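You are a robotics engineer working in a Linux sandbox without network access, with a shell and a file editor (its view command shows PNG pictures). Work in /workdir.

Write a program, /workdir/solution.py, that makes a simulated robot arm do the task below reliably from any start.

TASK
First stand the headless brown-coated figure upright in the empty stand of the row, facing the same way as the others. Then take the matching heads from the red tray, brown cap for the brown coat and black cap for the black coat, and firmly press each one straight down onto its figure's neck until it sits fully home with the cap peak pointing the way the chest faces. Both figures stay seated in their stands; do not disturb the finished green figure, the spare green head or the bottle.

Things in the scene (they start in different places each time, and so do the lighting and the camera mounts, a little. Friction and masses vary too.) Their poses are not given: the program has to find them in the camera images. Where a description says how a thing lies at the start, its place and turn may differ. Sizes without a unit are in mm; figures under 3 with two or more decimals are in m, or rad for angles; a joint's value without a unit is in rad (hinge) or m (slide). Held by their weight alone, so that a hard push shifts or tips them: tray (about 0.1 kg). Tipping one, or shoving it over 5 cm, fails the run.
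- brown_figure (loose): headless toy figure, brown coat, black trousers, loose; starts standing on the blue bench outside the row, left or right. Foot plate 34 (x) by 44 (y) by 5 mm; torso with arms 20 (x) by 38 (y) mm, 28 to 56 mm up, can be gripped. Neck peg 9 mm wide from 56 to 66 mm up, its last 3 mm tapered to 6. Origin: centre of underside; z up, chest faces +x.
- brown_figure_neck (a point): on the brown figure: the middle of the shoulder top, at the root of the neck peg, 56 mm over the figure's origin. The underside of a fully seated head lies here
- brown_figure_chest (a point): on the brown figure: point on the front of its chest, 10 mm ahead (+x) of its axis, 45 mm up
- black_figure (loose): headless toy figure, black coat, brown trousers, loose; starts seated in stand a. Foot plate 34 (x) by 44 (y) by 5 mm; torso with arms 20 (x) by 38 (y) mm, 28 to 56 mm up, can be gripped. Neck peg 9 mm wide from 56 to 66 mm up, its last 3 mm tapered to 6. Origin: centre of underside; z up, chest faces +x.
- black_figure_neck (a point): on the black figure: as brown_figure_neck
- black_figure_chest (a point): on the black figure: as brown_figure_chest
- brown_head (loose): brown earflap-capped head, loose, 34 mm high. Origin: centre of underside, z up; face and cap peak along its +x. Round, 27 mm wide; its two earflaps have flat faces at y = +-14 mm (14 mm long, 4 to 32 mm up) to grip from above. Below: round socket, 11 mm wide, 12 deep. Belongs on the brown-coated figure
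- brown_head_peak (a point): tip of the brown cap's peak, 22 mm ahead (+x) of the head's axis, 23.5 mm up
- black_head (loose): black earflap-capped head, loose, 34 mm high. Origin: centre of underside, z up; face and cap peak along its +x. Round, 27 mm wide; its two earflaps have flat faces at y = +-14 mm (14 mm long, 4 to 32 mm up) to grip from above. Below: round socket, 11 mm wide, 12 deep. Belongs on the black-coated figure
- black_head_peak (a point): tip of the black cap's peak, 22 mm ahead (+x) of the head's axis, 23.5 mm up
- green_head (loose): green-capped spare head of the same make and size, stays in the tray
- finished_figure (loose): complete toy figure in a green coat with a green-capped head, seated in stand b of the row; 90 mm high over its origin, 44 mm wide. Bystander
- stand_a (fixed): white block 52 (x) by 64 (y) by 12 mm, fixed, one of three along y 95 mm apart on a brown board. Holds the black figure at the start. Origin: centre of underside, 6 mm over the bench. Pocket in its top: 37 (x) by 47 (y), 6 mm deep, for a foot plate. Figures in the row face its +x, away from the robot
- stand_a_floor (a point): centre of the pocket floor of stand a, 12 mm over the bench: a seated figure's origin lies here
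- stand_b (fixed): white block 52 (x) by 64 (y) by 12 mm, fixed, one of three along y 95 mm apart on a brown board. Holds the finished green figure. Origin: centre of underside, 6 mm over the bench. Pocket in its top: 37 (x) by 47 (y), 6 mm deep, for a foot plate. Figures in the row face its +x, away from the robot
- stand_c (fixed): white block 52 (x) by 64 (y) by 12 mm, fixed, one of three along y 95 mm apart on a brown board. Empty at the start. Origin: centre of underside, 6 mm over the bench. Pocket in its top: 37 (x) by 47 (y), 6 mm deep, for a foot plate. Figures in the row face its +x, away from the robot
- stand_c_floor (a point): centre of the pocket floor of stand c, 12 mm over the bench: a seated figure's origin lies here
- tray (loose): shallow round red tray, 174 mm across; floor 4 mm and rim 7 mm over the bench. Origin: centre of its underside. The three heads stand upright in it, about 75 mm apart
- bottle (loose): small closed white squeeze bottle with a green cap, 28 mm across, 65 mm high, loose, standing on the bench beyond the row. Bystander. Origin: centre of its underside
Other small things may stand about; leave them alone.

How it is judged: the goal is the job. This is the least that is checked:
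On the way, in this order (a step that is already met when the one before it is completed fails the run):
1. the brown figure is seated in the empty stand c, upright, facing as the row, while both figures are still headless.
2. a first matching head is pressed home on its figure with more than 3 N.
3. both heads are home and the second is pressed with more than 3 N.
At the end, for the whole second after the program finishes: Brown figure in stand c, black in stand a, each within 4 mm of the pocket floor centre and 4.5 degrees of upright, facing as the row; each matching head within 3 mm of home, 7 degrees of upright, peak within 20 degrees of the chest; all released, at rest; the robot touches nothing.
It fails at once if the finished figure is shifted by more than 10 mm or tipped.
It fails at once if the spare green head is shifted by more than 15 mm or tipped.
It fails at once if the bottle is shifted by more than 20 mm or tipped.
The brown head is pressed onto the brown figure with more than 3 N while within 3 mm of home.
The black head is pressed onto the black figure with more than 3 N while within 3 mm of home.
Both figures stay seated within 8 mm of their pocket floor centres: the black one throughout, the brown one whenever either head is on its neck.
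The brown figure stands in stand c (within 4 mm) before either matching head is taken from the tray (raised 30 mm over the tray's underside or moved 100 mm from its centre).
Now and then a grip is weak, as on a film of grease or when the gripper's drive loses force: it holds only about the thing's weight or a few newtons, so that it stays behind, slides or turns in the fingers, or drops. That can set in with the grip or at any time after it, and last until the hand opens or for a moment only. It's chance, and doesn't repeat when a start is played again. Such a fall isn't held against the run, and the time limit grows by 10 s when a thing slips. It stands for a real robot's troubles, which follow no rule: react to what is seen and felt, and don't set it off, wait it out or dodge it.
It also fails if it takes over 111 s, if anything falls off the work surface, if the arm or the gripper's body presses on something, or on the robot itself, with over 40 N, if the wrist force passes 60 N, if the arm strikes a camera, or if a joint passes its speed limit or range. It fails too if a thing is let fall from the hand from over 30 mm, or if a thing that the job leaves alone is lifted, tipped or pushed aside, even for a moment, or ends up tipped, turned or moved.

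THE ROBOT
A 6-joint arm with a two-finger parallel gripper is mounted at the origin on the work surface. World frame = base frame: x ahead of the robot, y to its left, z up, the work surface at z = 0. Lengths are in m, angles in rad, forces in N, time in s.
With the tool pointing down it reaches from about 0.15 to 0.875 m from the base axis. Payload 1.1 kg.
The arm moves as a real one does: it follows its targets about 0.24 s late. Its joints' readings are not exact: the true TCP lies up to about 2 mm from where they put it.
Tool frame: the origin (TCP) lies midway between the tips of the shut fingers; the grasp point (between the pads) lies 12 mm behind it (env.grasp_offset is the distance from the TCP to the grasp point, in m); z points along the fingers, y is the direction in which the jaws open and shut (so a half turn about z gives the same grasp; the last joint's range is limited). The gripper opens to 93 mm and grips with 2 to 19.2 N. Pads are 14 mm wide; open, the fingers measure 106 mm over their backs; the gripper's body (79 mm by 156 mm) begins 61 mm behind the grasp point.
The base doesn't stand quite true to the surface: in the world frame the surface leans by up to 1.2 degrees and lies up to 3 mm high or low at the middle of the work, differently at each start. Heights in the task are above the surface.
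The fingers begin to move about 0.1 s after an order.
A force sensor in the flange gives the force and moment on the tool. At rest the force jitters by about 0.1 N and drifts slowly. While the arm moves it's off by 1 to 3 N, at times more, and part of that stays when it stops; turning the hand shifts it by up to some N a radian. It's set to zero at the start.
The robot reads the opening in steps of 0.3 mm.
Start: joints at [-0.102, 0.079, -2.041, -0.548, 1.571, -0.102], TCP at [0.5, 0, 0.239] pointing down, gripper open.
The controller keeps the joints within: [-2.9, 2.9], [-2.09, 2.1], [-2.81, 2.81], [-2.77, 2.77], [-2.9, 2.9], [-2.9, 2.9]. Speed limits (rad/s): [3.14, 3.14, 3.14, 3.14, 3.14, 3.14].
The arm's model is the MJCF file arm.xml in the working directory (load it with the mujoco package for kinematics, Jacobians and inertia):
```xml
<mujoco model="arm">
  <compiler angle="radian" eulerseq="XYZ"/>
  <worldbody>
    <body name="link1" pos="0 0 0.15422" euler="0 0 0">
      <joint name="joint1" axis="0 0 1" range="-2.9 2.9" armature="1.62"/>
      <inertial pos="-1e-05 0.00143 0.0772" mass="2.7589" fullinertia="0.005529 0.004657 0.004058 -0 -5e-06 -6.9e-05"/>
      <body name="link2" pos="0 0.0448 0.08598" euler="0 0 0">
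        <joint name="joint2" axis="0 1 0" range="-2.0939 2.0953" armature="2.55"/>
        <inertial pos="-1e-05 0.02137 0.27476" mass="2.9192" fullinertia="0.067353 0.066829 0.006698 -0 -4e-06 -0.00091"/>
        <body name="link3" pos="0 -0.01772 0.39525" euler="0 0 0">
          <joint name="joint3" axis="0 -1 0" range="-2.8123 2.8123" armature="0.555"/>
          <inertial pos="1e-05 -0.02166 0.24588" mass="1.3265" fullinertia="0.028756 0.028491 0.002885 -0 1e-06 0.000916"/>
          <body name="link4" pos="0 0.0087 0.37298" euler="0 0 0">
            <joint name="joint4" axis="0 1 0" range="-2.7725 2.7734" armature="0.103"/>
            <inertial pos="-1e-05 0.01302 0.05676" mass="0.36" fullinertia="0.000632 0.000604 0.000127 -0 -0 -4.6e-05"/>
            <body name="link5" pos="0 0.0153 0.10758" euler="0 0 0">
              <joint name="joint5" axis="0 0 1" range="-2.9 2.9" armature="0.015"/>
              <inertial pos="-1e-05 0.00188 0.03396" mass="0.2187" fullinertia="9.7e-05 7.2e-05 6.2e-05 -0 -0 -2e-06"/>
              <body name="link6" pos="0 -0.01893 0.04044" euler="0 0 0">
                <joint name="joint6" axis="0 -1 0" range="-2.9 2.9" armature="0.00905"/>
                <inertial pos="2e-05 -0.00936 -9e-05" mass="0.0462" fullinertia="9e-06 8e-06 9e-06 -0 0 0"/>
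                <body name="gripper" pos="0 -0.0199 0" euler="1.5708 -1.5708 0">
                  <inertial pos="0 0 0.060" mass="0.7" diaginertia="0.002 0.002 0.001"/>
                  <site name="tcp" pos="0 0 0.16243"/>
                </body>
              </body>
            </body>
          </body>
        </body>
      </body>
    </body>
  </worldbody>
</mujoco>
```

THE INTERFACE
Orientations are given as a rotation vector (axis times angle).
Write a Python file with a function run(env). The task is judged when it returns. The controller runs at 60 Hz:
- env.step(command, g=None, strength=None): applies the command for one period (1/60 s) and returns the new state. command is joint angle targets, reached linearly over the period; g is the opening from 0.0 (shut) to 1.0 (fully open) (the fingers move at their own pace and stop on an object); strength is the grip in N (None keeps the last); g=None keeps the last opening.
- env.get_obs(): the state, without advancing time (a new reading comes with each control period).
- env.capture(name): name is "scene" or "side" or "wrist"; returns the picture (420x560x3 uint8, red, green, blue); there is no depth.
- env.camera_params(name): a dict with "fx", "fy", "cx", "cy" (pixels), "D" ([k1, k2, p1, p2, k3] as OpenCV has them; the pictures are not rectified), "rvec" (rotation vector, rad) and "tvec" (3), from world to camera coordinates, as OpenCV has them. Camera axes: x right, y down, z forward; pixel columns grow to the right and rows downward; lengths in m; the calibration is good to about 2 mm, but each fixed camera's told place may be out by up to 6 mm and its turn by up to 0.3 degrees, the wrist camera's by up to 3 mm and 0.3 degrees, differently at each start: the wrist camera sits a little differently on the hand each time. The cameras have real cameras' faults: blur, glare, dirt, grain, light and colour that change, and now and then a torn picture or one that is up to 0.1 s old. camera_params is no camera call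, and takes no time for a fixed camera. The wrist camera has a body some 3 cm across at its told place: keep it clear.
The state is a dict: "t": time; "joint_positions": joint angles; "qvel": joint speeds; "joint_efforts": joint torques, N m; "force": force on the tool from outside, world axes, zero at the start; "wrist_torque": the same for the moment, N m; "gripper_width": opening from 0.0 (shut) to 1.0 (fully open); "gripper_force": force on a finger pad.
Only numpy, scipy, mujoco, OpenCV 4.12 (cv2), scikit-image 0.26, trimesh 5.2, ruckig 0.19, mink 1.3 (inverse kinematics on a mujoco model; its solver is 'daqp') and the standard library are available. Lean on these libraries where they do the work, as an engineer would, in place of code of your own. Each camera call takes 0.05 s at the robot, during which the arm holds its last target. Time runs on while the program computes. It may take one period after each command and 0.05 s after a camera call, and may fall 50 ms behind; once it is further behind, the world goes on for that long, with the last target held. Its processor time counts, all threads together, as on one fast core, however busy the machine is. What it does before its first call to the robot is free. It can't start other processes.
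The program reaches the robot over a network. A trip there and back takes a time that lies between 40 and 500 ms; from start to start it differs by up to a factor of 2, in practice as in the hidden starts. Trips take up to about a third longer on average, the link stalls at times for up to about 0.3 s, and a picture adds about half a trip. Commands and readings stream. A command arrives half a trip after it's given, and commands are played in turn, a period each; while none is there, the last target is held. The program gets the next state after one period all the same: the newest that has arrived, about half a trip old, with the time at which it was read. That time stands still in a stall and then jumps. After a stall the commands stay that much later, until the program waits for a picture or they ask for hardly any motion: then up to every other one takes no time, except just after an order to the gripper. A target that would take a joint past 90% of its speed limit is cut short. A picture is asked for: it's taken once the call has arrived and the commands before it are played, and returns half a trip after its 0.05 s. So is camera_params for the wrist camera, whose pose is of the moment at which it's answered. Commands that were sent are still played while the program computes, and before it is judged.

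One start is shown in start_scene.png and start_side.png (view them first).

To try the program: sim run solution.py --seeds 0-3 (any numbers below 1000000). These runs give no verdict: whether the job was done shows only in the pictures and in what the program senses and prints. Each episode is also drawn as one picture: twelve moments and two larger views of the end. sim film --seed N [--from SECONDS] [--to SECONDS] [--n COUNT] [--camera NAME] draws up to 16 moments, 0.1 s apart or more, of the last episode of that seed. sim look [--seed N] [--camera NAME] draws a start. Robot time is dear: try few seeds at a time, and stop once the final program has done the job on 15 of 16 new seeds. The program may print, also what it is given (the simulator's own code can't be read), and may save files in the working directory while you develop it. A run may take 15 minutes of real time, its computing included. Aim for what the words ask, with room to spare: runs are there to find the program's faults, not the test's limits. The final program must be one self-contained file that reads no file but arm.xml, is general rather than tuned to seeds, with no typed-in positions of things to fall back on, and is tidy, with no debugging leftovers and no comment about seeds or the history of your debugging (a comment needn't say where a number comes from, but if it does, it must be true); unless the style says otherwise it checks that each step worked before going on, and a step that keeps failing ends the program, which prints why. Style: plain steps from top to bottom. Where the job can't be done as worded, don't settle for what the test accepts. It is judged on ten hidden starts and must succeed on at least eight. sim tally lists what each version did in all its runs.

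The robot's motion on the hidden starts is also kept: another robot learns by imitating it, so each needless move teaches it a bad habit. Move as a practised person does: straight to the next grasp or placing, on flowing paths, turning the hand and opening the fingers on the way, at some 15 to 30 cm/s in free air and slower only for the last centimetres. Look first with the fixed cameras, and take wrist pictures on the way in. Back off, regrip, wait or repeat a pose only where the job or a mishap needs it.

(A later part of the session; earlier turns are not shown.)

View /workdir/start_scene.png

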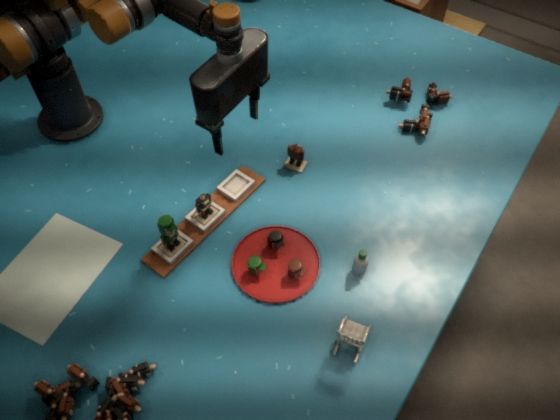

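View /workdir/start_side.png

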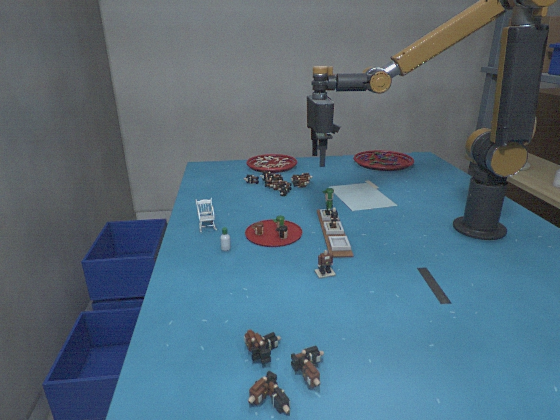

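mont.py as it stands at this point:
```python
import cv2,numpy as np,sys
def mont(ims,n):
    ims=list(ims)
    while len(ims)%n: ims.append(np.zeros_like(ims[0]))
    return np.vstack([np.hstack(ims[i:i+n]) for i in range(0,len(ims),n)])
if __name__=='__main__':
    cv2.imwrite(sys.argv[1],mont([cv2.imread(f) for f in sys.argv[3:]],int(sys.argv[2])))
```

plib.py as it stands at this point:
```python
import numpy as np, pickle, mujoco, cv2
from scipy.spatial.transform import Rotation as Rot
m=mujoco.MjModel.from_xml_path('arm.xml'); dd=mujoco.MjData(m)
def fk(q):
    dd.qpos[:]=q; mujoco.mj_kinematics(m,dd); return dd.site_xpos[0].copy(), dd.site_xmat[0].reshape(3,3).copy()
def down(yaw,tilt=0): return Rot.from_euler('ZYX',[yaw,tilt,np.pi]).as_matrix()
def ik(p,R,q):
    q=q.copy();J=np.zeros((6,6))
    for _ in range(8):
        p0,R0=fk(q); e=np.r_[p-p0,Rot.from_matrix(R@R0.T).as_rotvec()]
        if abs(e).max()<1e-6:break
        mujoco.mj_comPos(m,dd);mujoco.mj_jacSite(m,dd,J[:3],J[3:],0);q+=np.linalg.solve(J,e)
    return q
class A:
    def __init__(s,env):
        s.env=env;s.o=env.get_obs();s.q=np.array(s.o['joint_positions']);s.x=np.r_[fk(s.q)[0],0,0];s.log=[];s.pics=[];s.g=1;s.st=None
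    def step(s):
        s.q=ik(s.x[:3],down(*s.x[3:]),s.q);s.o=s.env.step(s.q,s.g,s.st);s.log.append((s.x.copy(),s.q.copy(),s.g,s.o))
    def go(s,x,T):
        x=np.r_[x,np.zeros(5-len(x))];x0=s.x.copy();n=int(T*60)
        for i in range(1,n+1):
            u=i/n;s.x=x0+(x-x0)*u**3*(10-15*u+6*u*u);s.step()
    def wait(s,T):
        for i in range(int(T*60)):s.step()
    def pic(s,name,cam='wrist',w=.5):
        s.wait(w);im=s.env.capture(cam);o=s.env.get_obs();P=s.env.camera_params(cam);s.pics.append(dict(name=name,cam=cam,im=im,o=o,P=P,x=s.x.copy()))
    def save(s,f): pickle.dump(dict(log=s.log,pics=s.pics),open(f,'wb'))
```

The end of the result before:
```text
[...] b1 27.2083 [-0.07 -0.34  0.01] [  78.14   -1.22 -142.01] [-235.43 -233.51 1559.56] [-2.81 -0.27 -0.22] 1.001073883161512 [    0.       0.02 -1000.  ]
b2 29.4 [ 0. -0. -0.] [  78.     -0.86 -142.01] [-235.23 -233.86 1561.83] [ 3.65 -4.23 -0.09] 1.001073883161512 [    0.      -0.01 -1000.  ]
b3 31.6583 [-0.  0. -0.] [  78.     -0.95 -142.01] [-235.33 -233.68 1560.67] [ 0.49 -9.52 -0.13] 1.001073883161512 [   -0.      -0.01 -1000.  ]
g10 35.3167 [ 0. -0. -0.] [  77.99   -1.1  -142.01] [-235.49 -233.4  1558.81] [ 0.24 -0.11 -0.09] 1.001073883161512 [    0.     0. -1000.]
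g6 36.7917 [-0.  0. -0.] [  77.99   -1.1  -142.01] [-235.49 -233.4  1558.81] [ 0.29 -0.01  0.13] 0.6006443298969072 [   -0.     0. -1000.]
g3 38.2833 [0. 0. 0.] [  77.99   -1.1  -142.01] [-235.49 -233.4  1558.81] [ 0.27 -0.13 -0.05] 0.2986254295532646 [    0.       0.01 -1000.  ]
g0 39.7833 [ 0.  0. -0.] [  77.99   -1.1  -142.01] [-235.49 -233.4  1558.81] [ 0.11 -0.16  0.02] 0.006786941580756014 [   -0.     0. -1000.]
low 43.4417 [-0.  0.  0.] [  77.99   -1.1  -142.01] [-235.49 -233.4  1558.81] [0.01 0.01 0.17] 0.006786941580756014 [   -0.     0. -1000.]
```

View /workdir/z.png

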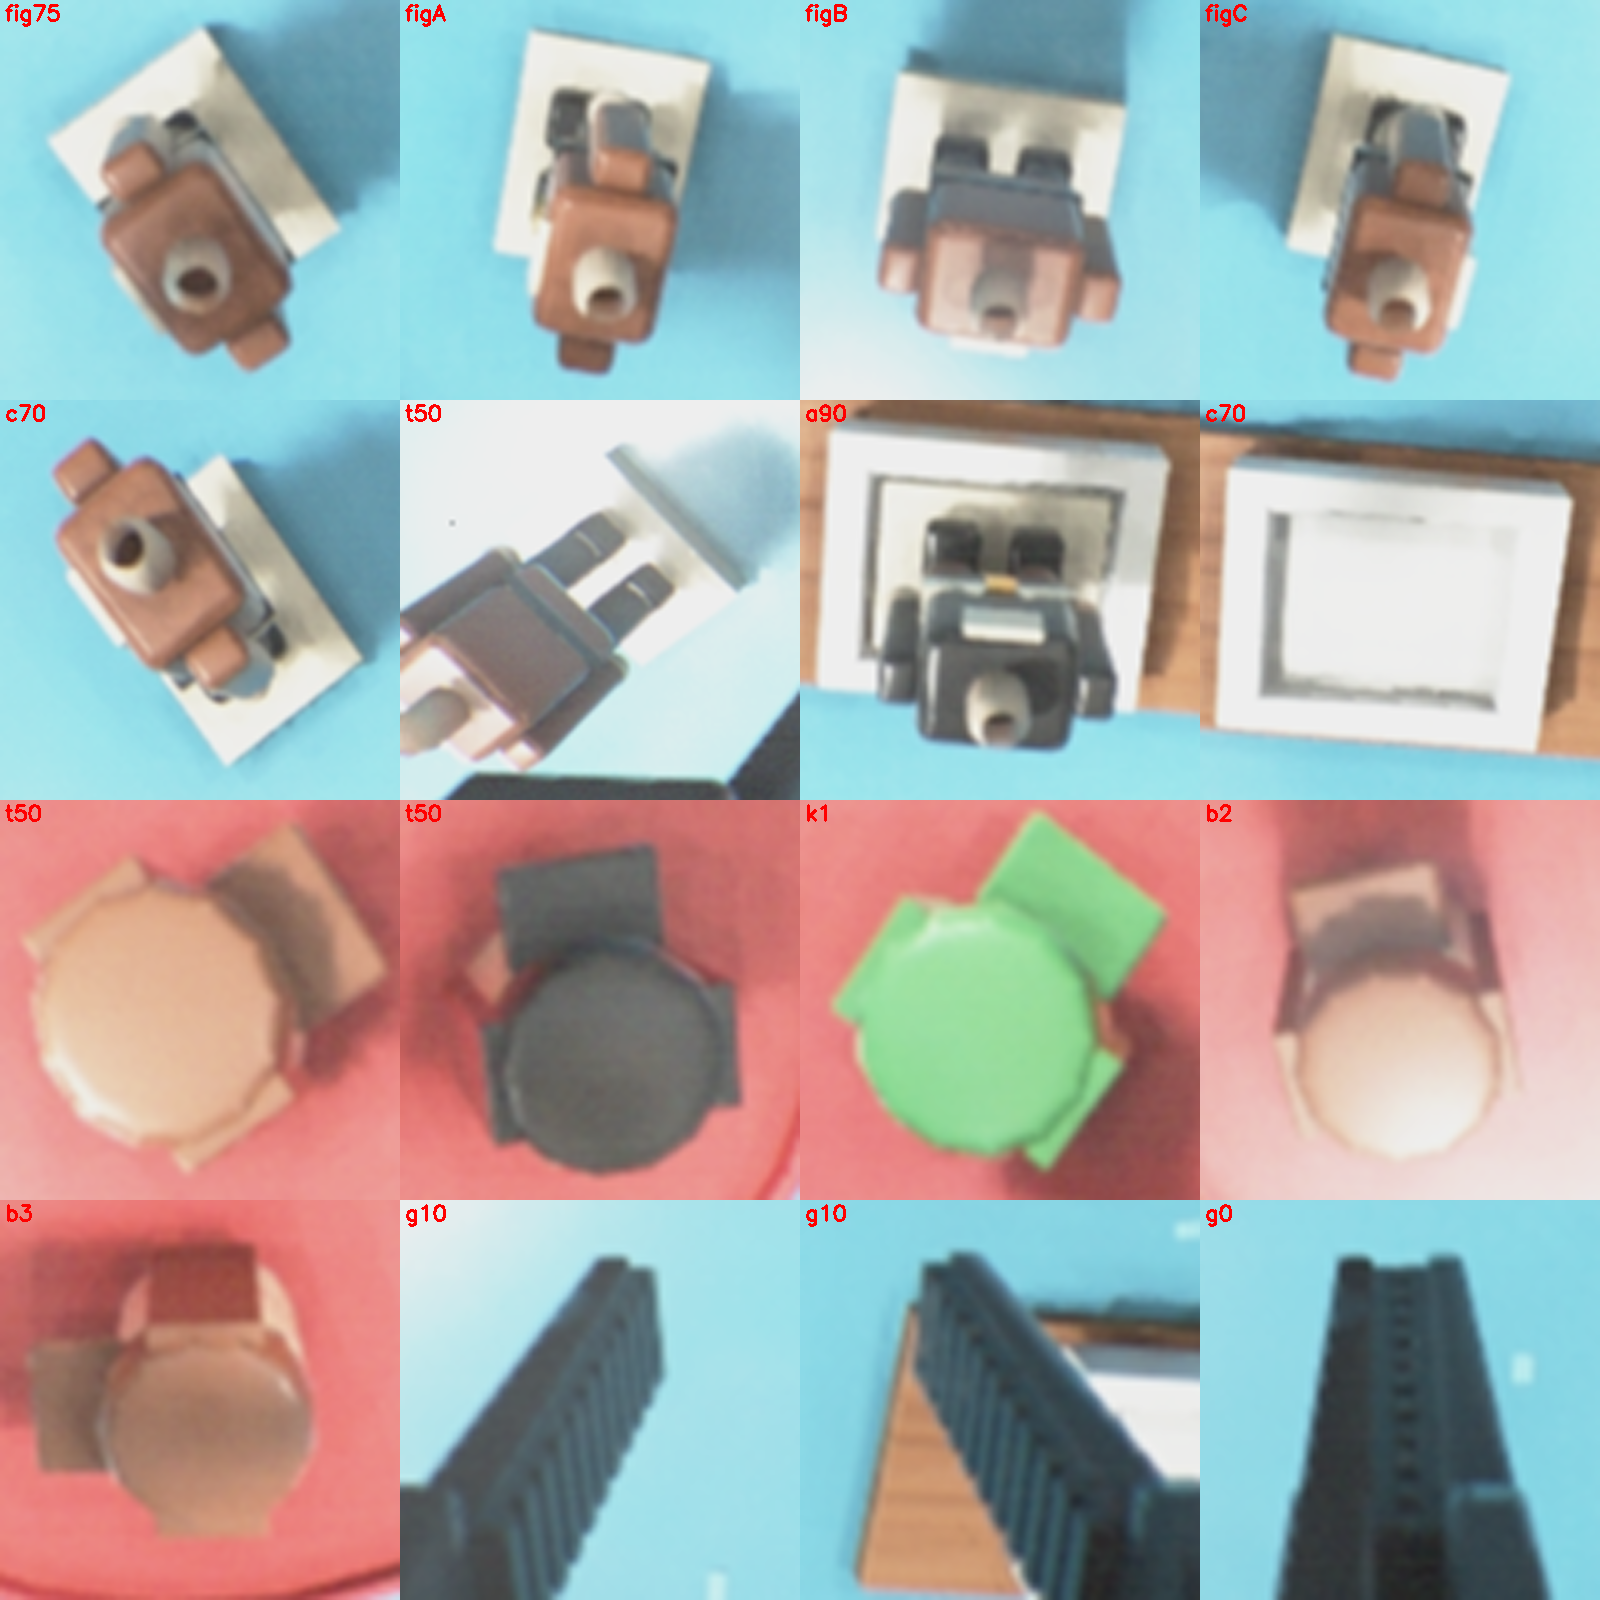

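```bash
cd /workdir; cat > z2.py <<'E'
import pickle,cv2,numpy as np
from mont import mont
d=pickle.load(open('data/p1.pkl','rb'));P={p['name']:p for p in d['pics']}
im=P['g10']['im'][250:420,:,::-1];a=cv2.resize((255*(im/255.)**.6).astype(np.uint8),None,fx=3,fy=3,interpolation=cv2.INTER_CUBIC)
im=P['g3']['im'][250:420,:,::-1];b=cv2.resize((255*(im/255.)**.6).astype(np.uint8),None,fx=3,fy=3,interpolation=cv2.INTER_CUBIC)
im=P['c120']['im'][150:320,:,::-1];c=cv2.resize(im,None,fx=3,fy=3,interpolation=cv2.INTER_CUBIC)
cv2.imwrite('z.png',np.vstack([a,b,c]))
import mujoco;print(mujoco.__version__,mujoco.mj_multiRay.__doc__)
E
python z2.py
```

View /workdir/z.png

```text
3.10.0 mj_multiRay(m: mujoco._structs.MjModel, d: mujoco._structs.MjData, pnt: typing.Annotated[numpy.typing.NDArray[numpy.float64], "[3, 1]"], vec: typing.Annotated[numpy.typing.NDArray[numpy.float64], "[m, 1]"], geomgroup: typing.Annotated[numpy.typing.NDArray[numpy.uint8], "[6, 1]"] | None, flg_static: bool, bodyexclude: typing.SupportsInt | typing.SupportsIndex, geomid: typing.Annotated[numpy.typing.NDArray[numpy.int32], "[m, 1]", "flags.writeable"], dist: typing.Annotated[numpy.typing.NDArray[numpy.float64], "[m, 1]", "flags.writeable"], normal: typing.Annotated[numpy.typing.NDArray[numpy.float64], "[m, 1]", "flags.writeable"] | None, nray: typing.SupportsInt | typing.SupportsIndex, cutoff: typing.SupportsFloat | typing.SupportsIndex) -> None

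Intersect multiple rays emanating from a single point, compute normals if given. Similar semantics to mj_ray, but vec, normal and dist are arrays. Geoms further than cutoff are ignored.
```

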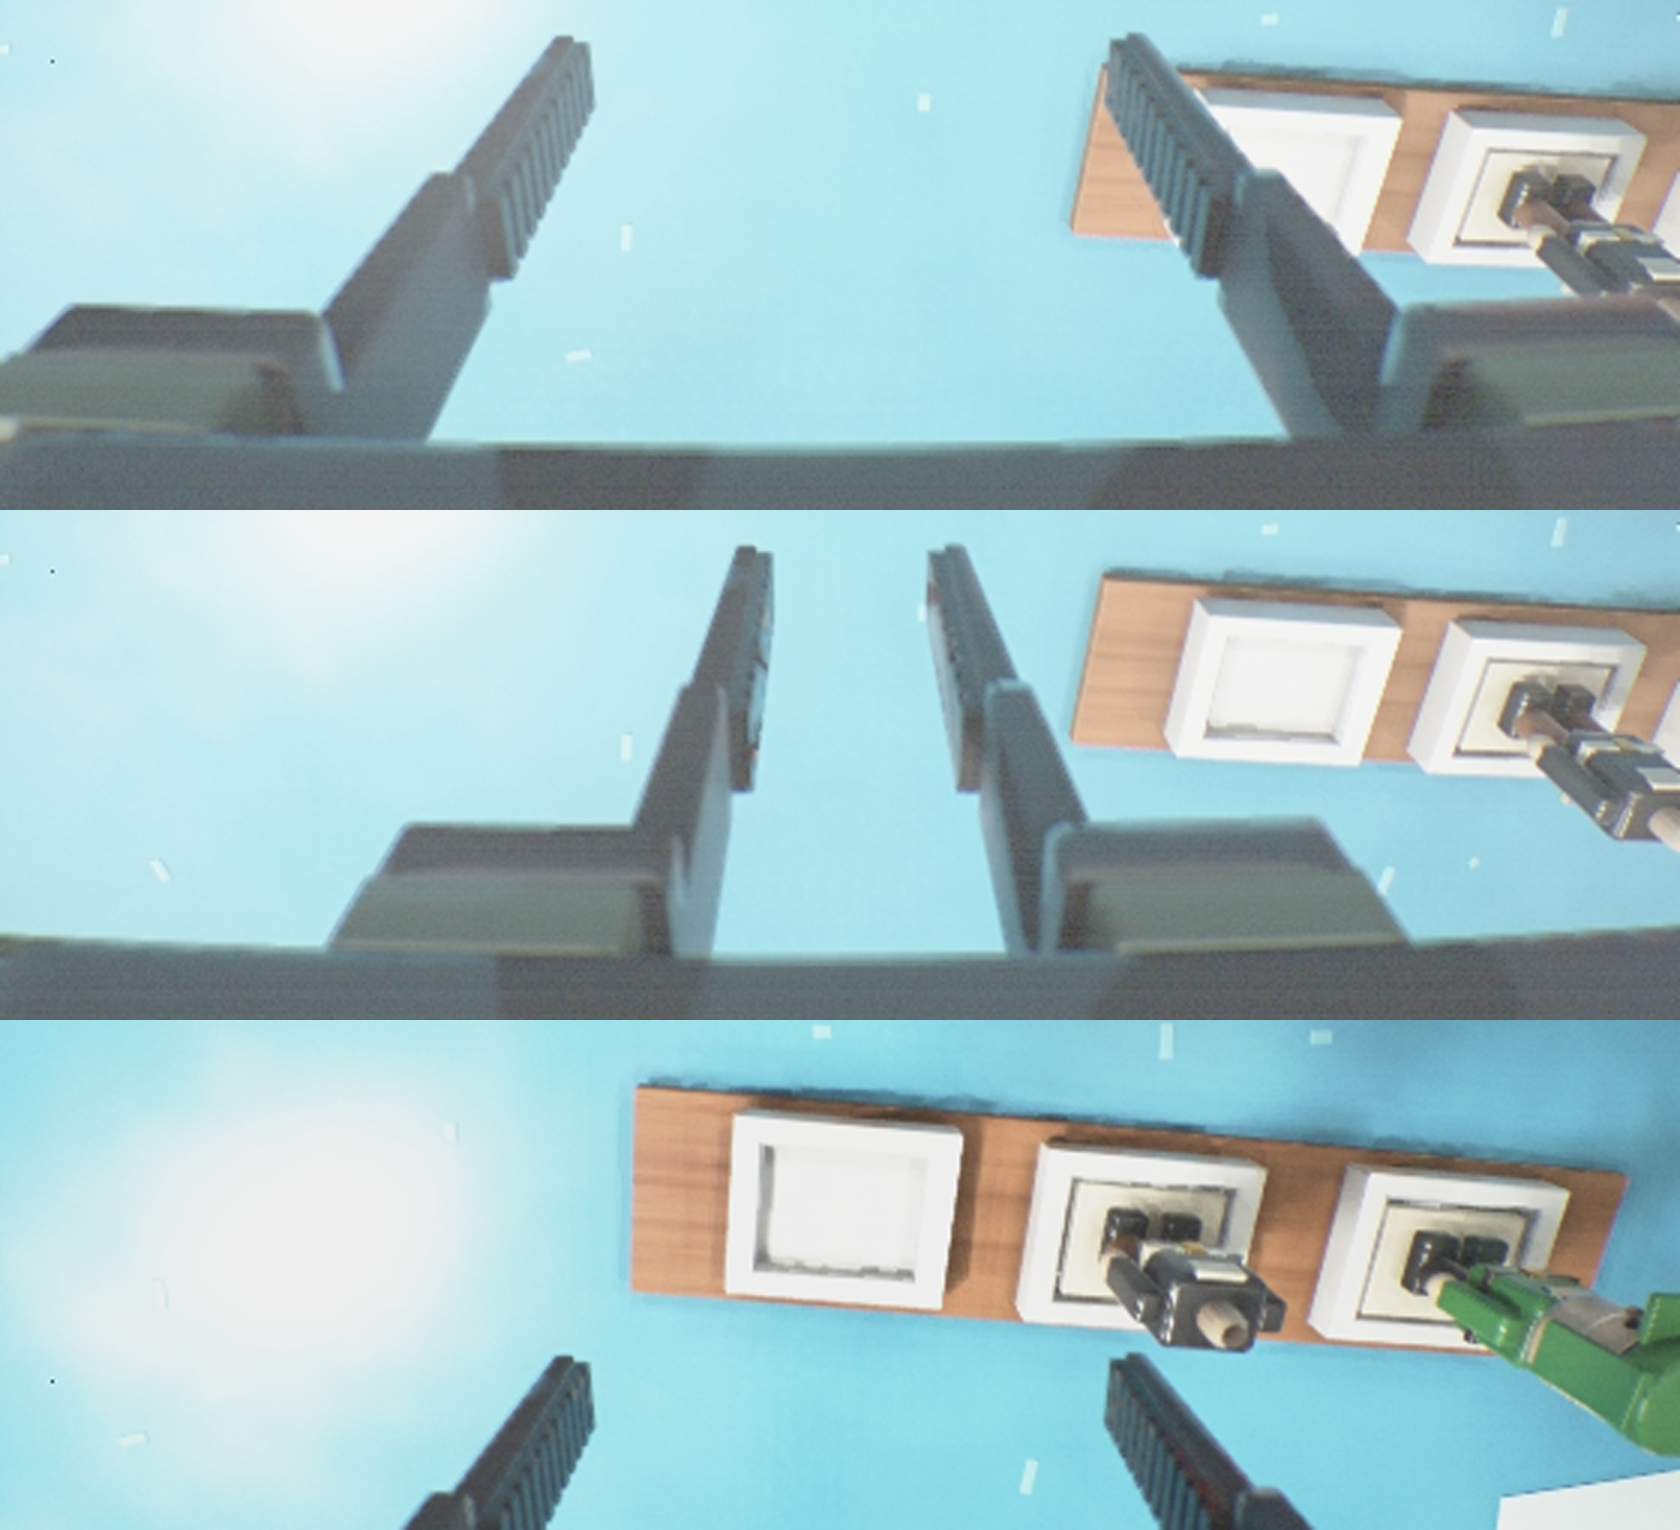

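```bash
cd /workdir; cat > ba.py <<'E'
import pickle,cv2,numpy as np,mujoco,sys
from scipy.spatial.transform import Rotation as Rot
from scipy import ndimage
from plib import fk
from mont import mont
np.set_printoptions(precision=2,suppress=True,linewidth=170)
d=pickle.load(open('data/p1.pkl','rb'));pics=[p for p in d['pics'] if p['cam']=='wrist']
P=pics[0]['P'];K=np.array([[P['fx'],0,P['cx']],[0,P['fy'],P['cy']],[0,0,1]]);D=P['D']
def T6(v):
    T=np.eye(4);T[:3,:3]=cv2.Rodrigues(np.array(v[3:],float))[0];T[:3,3]=v[:3];return T
M0=T6([77.99,-1.1,-142.01,-.23549,-.2334,1.55881])
def proj(X):
    x=X[:,:2]/X[:,2:];r=(x*x).sum(1,keepdims=True);return x*(1+D[0]*r+D[1]*r*r)*[K[0,0],K[1,1]]+K[:2,2]
def tf(T,X):return X@T[:3,:3].T+T[:3,3]
def models(v,w):
    g=lambda k:v[k]
    fig=[('b',-17,17,-22,22,0,5),('b',-g('tx'),g('tx'),-g('ty'),g('ty'),28,g('tz')),('c',g('pr'),56,63),('c',3,63,66),('b',10,g('cx'),-g('cy'),g('cy'),g('cz0'),g('cz1'))]
    for s in(-1,1):
        fig+=[('b',-g('ax'),g('ax'),*sorted([s*13,s*g('ay')]),g('az0'),g('az1')),('b',g('fx0'),g('fx1'),*sorted([s*g('fy0'),s*g('fy1')]),5,g('fz')),('B',-5,5,*sorted([s*2,s*11]),10,28)]
    head=[('c',g('hr'),0,g('hz')),('c',g('hr2'),24,g('hz2')),('b',8,g('kx'),-g('ky'),g('ky'),g('kz')-2,g('kz'))]
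    for s in(-1,1): head+=[('b',-g('ex'),g('ex'),*sorted([s*10,s*g('ey')]),4,g('ez'))]
    row=[('b',-g('bx'),g('bx'),-g('by'),g('by'),0,6)]
    for y in(-95,0,95): row+=[('b',-g('sx'),g('sx'),y-g('sy'),y+g('sy'),6,18),('r',-18.5,18.5,y-23.5,y+23.5,18.01,18.01)]
    hand=[('b',-40,g('Bx'),-78,78,-140,-73)]
    for s in(-1,1):
        for a,b,c,e,f in[(7,0,2.5,-30,0),(g('f1x'),2.5,g('f1y'),-30,g('f1z')),(g('f2x'),g('f2i'),g('f2y'),-62,g('f2z')),(g('f3x'),3,g('f3y'),-73,g('f3z'))]:
            hand+=[('b',-a,a,*sorted([s*(w/2+b),s*(w/2+c)]),e,f)]
    return dict(fig=fig,blk=fig,hb=head,hk=head,hg=head,row=row,hand=hand,grn=[('B',-12,12,-20,20,20,90),('B',0,22,-9,9,78,81)])
def edges(parts,eye):
    E=[]
    for p in parts:
        if p[0] in'br':
            _,a,b,c,e,f,h=p;q=[(a,c),(b,c),(b,e),(a,e)]
            for i in range(4):
                E.append([(*q[i],h),(*q[i-1],h)])
                if p[0]=='b':E+=[[(*q[i],f),(*q[i-1],f)],[(*q[i],f),(*q[i],h)]]
        elif p[0]=='c':
            _,r,f,h=p;a=np.arange(25)*np.pi/12;q=np.c_[r*np.cos(a),r*np.sin(a)]
            for i in range(24):
                E.append([(*q[i],h),(*q[i+1],h)])
                if f==0:E.append([(*q[i],f),(*q[i+1],f)])
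            b=np.arctan2(eye[1],eye[0]);c=np.arccos(min(1,r/np.hypot(*eye[:2])))
            for s in(b-c,b+c):E.append([(r*np.cos(s),r*np.sin(s),f),(r*np.cos(s),r*np.sin(s),h)])
    return np.array(E,float).reshape(-1,2,3)
def hidden(parts,eye,X,eps=.35):
    h=np.zeros(len(X),bool);V=eye-X;V/=np.linalg.norm(V,axis=1,keepdims=True)
    for p in parts:
        if p[0] in'bB':
            lo=np.array(p[1::2])+.1;hi=np.array(p[2::2])-.1;a=(lo-X)/V;b=(hi-X)/V;t0=np.minimum(a,b).max(1);t1=np.maximum(a,b).min(1)
        elif p[0]=='c':
            A=(V[:,:2]**2).sum(1);B=(V[:,:2]*X[:,:2]).sum(1);C=(X[:,:2]**2).sum(1)-(p[1]-.2)**2;q=B*B-A*C;s=np.sqrt(np.maximum(q,0));a=(p[2]+.1-X[:,2])/V[:,2];b=(p[3]-.1-X[:,2])/V[:,2]
            t0=np.maximum((-B-s)/A,np.minimum(a,b));t1=np.minimum((-B+s)/A,np.maximum(a,b))
        else:continue
        h|=(t1>t0+1e-6)&(t1>0)
    return h
v=dict(tx=10,ty=13,tz=56,pr=4.5,cx=11.5,cy=7,cz0=44,cz1=52,ax=4,ay=19,az0=30,az1=54,fx0=-6,fx1=9,fy0=2,fy1=12,fz=11,hr=13.3,hz=24,hr2=12.5,hz2=34,kx=22,ky=9,kz=24.5,ex=7,ey=14,ez=32,bx=31,by=145,sx=26,sy=32,
 Bx=33,f1x=7.7,f1y=6.3,f1z=0,f2x=10,f2i=2.6,f2y=7.5,f2z=-30,f3x=14,f3y=34,f3z=-55)
sig={k:1.5 for k in v};sig.update(by=5,Bx=5,f3y=5,f3x=3,f3z=3,hz2=.3,tz=.3)
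def add(n,val,s):
    for i,(a,b) in enumerate(zip(val,s)):v[n+str(i)]=a;sig[n+str(i)]=b
add('M',[0]*6,[2]*3+[.005]*3);add('P',[4,0,0],[3,.02,.02]);add('dq',[0]*6,[.002]*6)
init=dict(fig=[557,88.7,2.21],blk=[448,-42,-.08],hb=[667,-29,-1.0],hk=[629.5,-98,.15],hg=[602,-27,.9],row=[445,-46,-.08])
for n,a in init.items():add(n+'_',a,[20,20,.5])
try: v.update(pickle.load(open('data/ba.pkl','rb')))
except: pass
v0=dict(v)
def get(v,n,k):return np.array([v[n+str(i)] for i in range(k)])
def poses(v,p):
    a,R=fk(p['o']['joint_positions']+get(v,'dq',6));H=np.eye(4);H[:3,:3]=R;H[:3,3]=a*1e3
    C=np.linalg.inv(H@M0@T6(get(v,'M',6)));pl=get(v,'P',3);B=T6([550,0,pl[0],pl[1],pl[2],0]);o={'hand':C@H}
    for n,z in dict(fig=0,blk=12,hb=4,hk=4,hg=4,row=0).items():
        x,y,t=get(v,n+'_',3);o[n]=C@B@T6([x-550,y,z,0,0,t])
    o['grn']=o['row']@T6([0,-95,12,0,0,0]);return o
def samples(v,p):
    Ts=poses(v,p);Ms=models(v,p['o']['gripper_width']*93);out={}
    for n,T in Ts.items():
        if n=='grn':continue
        eye=np.linalg.inv(T)[:3,3];E=edges(Ms[n],eye);a=tf(T,E[:,0]);b=tf(T,E[:,1])
        if min(a[:,2].min(),b[:,2].min())<20 and n!='hand':continue
        L=np.linalg.norm(E[:,1]-E[:,0],axis=1);k=np.maximum(1,(L/(1.5 if n!='row' else 3)).astype(int));idx=np.repeat(np.arange(len(E)),k);fr=np.concatenate([(np.arange(j)+.5)/j for j in k])
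        X=a[idx]+(b-a)[idx]*fr[:,None];ok=(X[:,2]>20)&(abs(X[:,0]/X[:,2])<1.1)&(abs(X[:,1]/X[:,2])<.9)
        for m,T2 in Ts.items():
            Ti=np.linalg.inv(T2);ok&=~hidden(Ms[m],Ti[:3,3],tf(Ti,X))
        u=proj(X);t=proj(X+((b-a)/L[:,None])[idx]*.1)-u;ln=np.linalg.norm(t,axis=1);ok&=(u>6).all(1)&(u<[553,413]).all(1)&(ln*X[:,2]/29.2>.25)
        nn=np.c_[-t[:,1],t[:,0]]/ln[:,None]
        if n=='hand':
            # silhouette only
            Ti=np.linalg.inv(T);sil=np.zeros(len(X),bool)
            for s in(-1,1): sil|=~hidden(Ms[n],Ti[:3,3],tf(Ti,(X+s*np.c_[nn,0*ln]*.6)*3))
            ok&=sil
        if ok.sum()>15:out[n]=(idx[ok],fr[ok],u[ok],nn[ok])
    return out
def measure(im,u,nn,R):
    s=np.arange(-R-1,R+1.01,.5);t=np.c_[nn[:,1],-nn[:,0]];pr=0
    for k in(-1,0,1):
        q=(u[:,None]+k*t[:,None]+s[None,:,None]*nn[:,None]).astype(np.float32);pr=pr+cv2.remap(im,q[...,0],q[...,1],cv2.INTER_CUBIC)/3
    g=np.linalg.norm(pr[:,2:]-pr[:,:-2],axis=2);s=s[1:-1];c=g[:,1:-1];pk=(c>=g[:,:-2])&(c>g[:,2:]);sc=pk*np.sqrt(c)*np.exp(-.5*(s[1:-1]/R*1.5)**2);j=sc.argmax(1);i=np.arange(len(u))
    a,b,c=g[i,j],g[i,j+1],g[i,j+2];off=s[j+1]+.25*(a-c)/np.minimum(a-2*b+c,-1e-6);w=(sc.max(1)>0)*np.clip((b-4)/15,0,1)
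    return u+nn*(off*(w>0))[:,None],w
ims=[cv2.GaussianBlur(p['im'].astype(np.float32),(0,0),.6) for p in pics]
def draw():
    o=[]
    for p in pics:
        im=cv2.resize(p['im'][:,:,::-1],None,fx=4,fy=4,interpolation=cv2.INTER_CUBIC)
        for n,(i,f,u,nn) in samples(v,p).items():
            for a in u:cv2.circle(im,tuple(((a+.5)*4-.5).round().astype(int)),1,(0,255,255) if n[0]=='h' else (255,0,255),-1)
        cv2.imwrite('ov_%s.png'%p['name'],im)
def solve(keys,R,only=None):
    obs=[]
    for p,im in zip(pics,ims):
        S=samples(v,p);obs.append({n:(i,f,nn,*measure(im,u,nn,R)) for n,(i,f,u,nn) in S.items() if only is None or n in only})
    def res(v):
        r=[];W=[];lab=[]
        for p,o in zip(pics,obs):
            Ts=poses(v,p);Ms=models(v,p['o']['gripper_width']*93)
            for n,(i,f,nn,e,w) in o.items():
                T=Ts[n];E=edges(Ms[n],np.linalg.inv(T)[:3,3])[i];X=E[:,0]+(E[:,1]-E[:,0])*f[:,None];r.append(((proj(tf(T,X))-e)*nn).sum(1));W.append(w*(.2 if n=='hand' else 1));lab+=[n]*len(w)
        return np.concatenate(r),np.concatenate(W),np.array(lab)
    r,w,lab=res(v);J=np.array([(res({**v,k:v[k]+sig[k]*1e-3})[0]-r)/1e-3 for k in keys]).T;pr=np.array([(v[k]-(0 if k[0]=='M' or k[:2]=='dq' else v0[k]))/sig[k] for k in keys]);x=np.zeros(len(keys))
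    for _ in range(8):
        ww=w/(1+((r+J@x)/(R*.3))**2)**2*.5;x=-np.linalg.solve(J.T@(J*ww[:,None])+np.eye(len(keys)),J.T@(ww*r)+pr)
    for k,a in zip(keys,x):v[k]+=a*sig[k]
    print(R,{n:round(float(np.median(abs(r[(lab==n)&(w>.5)]))),2) for n in set(lab)},flush=True)
if __name__=='__main__':
    geo=[k for k in v if '_' in k or k[0] in'MP']
    if sys.argv[1]=='0':
        for R in(8,8,6,6,4,4,3,3,2,2):solve(geo+['bx','by'],R,['fig','blk','hb','hk','hg','row'])
    elif sys.argv[1]=='1':
        for R in(3,3,2,2,2):solve(list(v),R,['fig','blk','hb','hk','hg','row'])
    elif sys.argv[1]=='2':
        for R in(8,6,4,3,2,2):solve([k for k in v if k=='Bx' or k[:2] in('f1','f2','f3')],R,['hand'])
    elif sys.argv[1]=='3':
        for R in(2,2,2):solve(list(v),R)
    print({k:round(float(a),4 if abs(a)<.1 else 2) for k,a in v.items()});pickle.dump(v,open('data/ba.pkl','wb'));draw()
E
export OMP_NUM_THREADS=1; time python ba.py 0 2>&1 | grep -v Warn
cat > ovm.py <<'E'
import cv2
from mont import mont
def c(n,u,v,r=50): return cv2.imread('ov_%s.png'%n)[4*(v-r):4*(v+r),4*(u-r):4*(u+r)]
cv2.imwrite('z.png',mont([c('fig75',277,192),c('figA',280,232),c('figB',277,235),c('figC',285,240),c('c70',200,70),c('t50',65,295),c('a90',285,240),c('c70',283,232),c('t50',228,115),c('t50',350,182),c('k1',237,132),c('b2',279,245),c('b3',280,255),c('g10',165,300),c('g10',450,360),c('c70',220,220)],4))
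E
python ovm.py
```

View /workdir/z.png

```text
8 {np.str_('row'): 2.24, np.str_('blk'): 2.22, np.str_('hg'): 2.12, np.str_('hk'): 1.28, np.str_('fig'): 2.44, np.str_('hb'): 1.81}
8 {np.str_('row'): 1.28, np.str_('blk'): 2.13, np.str_('hg'): 0.65, np.str_('hk'): 0.7, np.str_('fig'): 1.2, np.str_('hb'): 0.97}
6 {np.str_('row'): 1.04, np.str_('blk'): 1.79, np.str_('hg'): 0.58, np.str_('hk'): 0.61, np.str_('fig'): 0.87, np.str_('hb'): 0.73}
6 {np.str_('row'): 0.97, np.str_('blk'): 1.79, np.str_('hg'): 0.58, np.str_('hk'): 0.6, np.str_('fig'): 0.88, np.str_('hb'): 0.73}
4 {np.str_('row'): 0.78, np.str_('blk'): 1.33, np.str_('hg'): 0.53, np.str_('hk'): 0.56, np.str_('fig'): 0.7, np.str_('hb'): 0.6}
4 {np.str_('row'): 0.74, np.str_('blk'): 1.35, np.str_('hg'): 0.52, np.str_('hk'): 0.55, np.str_('fig'): 0.67, np.str_('hb'): 0.6}
3 {np.str_('row'): 0.68, np.str_('blk'): 1.07, np.str_('hg'): 0.5, np.str_('hk'): 0.53, np.str_('fig'): 0.59, np.str_('hb'): 0.56}
3 {np.str_('row'): 0.67, np.str_('blk'): 1.07, np.str_('hg'): 0.49, np.str_('hk'): 0.52, np.str_('fig'): 0.58, np.str_('hb'): 0.56}
2 {np.str_('row'): 0.6, np.str_('blk'): 0.82, np.str_('hg'): 0.46, np.str_('hk'): 0.49, np.str_('fig'): 0.49, np.str_('hb'): 0.53}
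2 {np.str_('row'): 0.6, np.str_('blk'): 0.84, np.str_('hg'): 0.45, np.str_('hk'): 0.5, np.str_('fig'): 0.49, np.str_('hb'): 0.52}
{'tx': 10.0, 'ty': 13.0, 'tz': 56.0, 'pr': 4.5, 'cx': 11.5, 'cy': 7.0, 'cz0': 44.0, 'cz1': 52.0, 'ax': 4.0, 'ay': 19.0, 'az0': 30.0, 'az1': 54.0, 'fx0': -6.0, 'fx1': 9.0, 'fy0': 2.0, 'fy1': 12.0, 'fz': 11.0, 'hr': 13.3, 'hz': 24.0, 'hr2': 12.5, 'hz2': 34.0, 'kx': 22.0, 'ky': 9.0, 'kz': 24.5, 'ex': 7.0, 'ey': 14.0, 'ez': 32.0, 'bx': 32.62, 'by': 151.79, 'sx': 26.0, 'sy': 32.0, 'Bx': 33.0, 'f1x': 7.7, 'f1y': 6.3, 'f1z': 0.0, 'f2x': 10.0, 'f2i': 2.6, 'f2y': 7.5, 'f2z': -30.0, 'f3x': 14.0, 'f3y': 34.0, 'f3z': -55.0, 'M0': -0.49, 'M1': -0.16, 'M2': -0.48, 'M3': 0.0042, 'M4': -0.0016, 'M5': 0.0051, 'P0': 3.18, 'P1': 0.0088, 'P2': 0.0014, 'dq0': 0.0, 'dq1': 0.0, 'dq2': 0.0, 'dq3': 0.0, 'dq4': 0.0, 'dq5': 0.0, 'fig_0': 558.31, 'fig_1': 92.83, 'fig_2': 2.18, 'blk_0': 446.38, 'blk_1': -40.5, 'blk_2': -0.21, 'hb_0': 669.33, 'hb_1': -27.93, 'hb_2': -0.98, 'hk_0': 629.23, 'hk_1': -98.02, 'hk_2': 0.16, 'hg_0': 603.08, 'hg_1': -28.89, 'hg_2': 0.92, 'row_0': 442.23, 'row_1': -42.43, 'row_2': -0.11}

real	1m21.144s
user	1m17.731s
sys	0m2.334s
```

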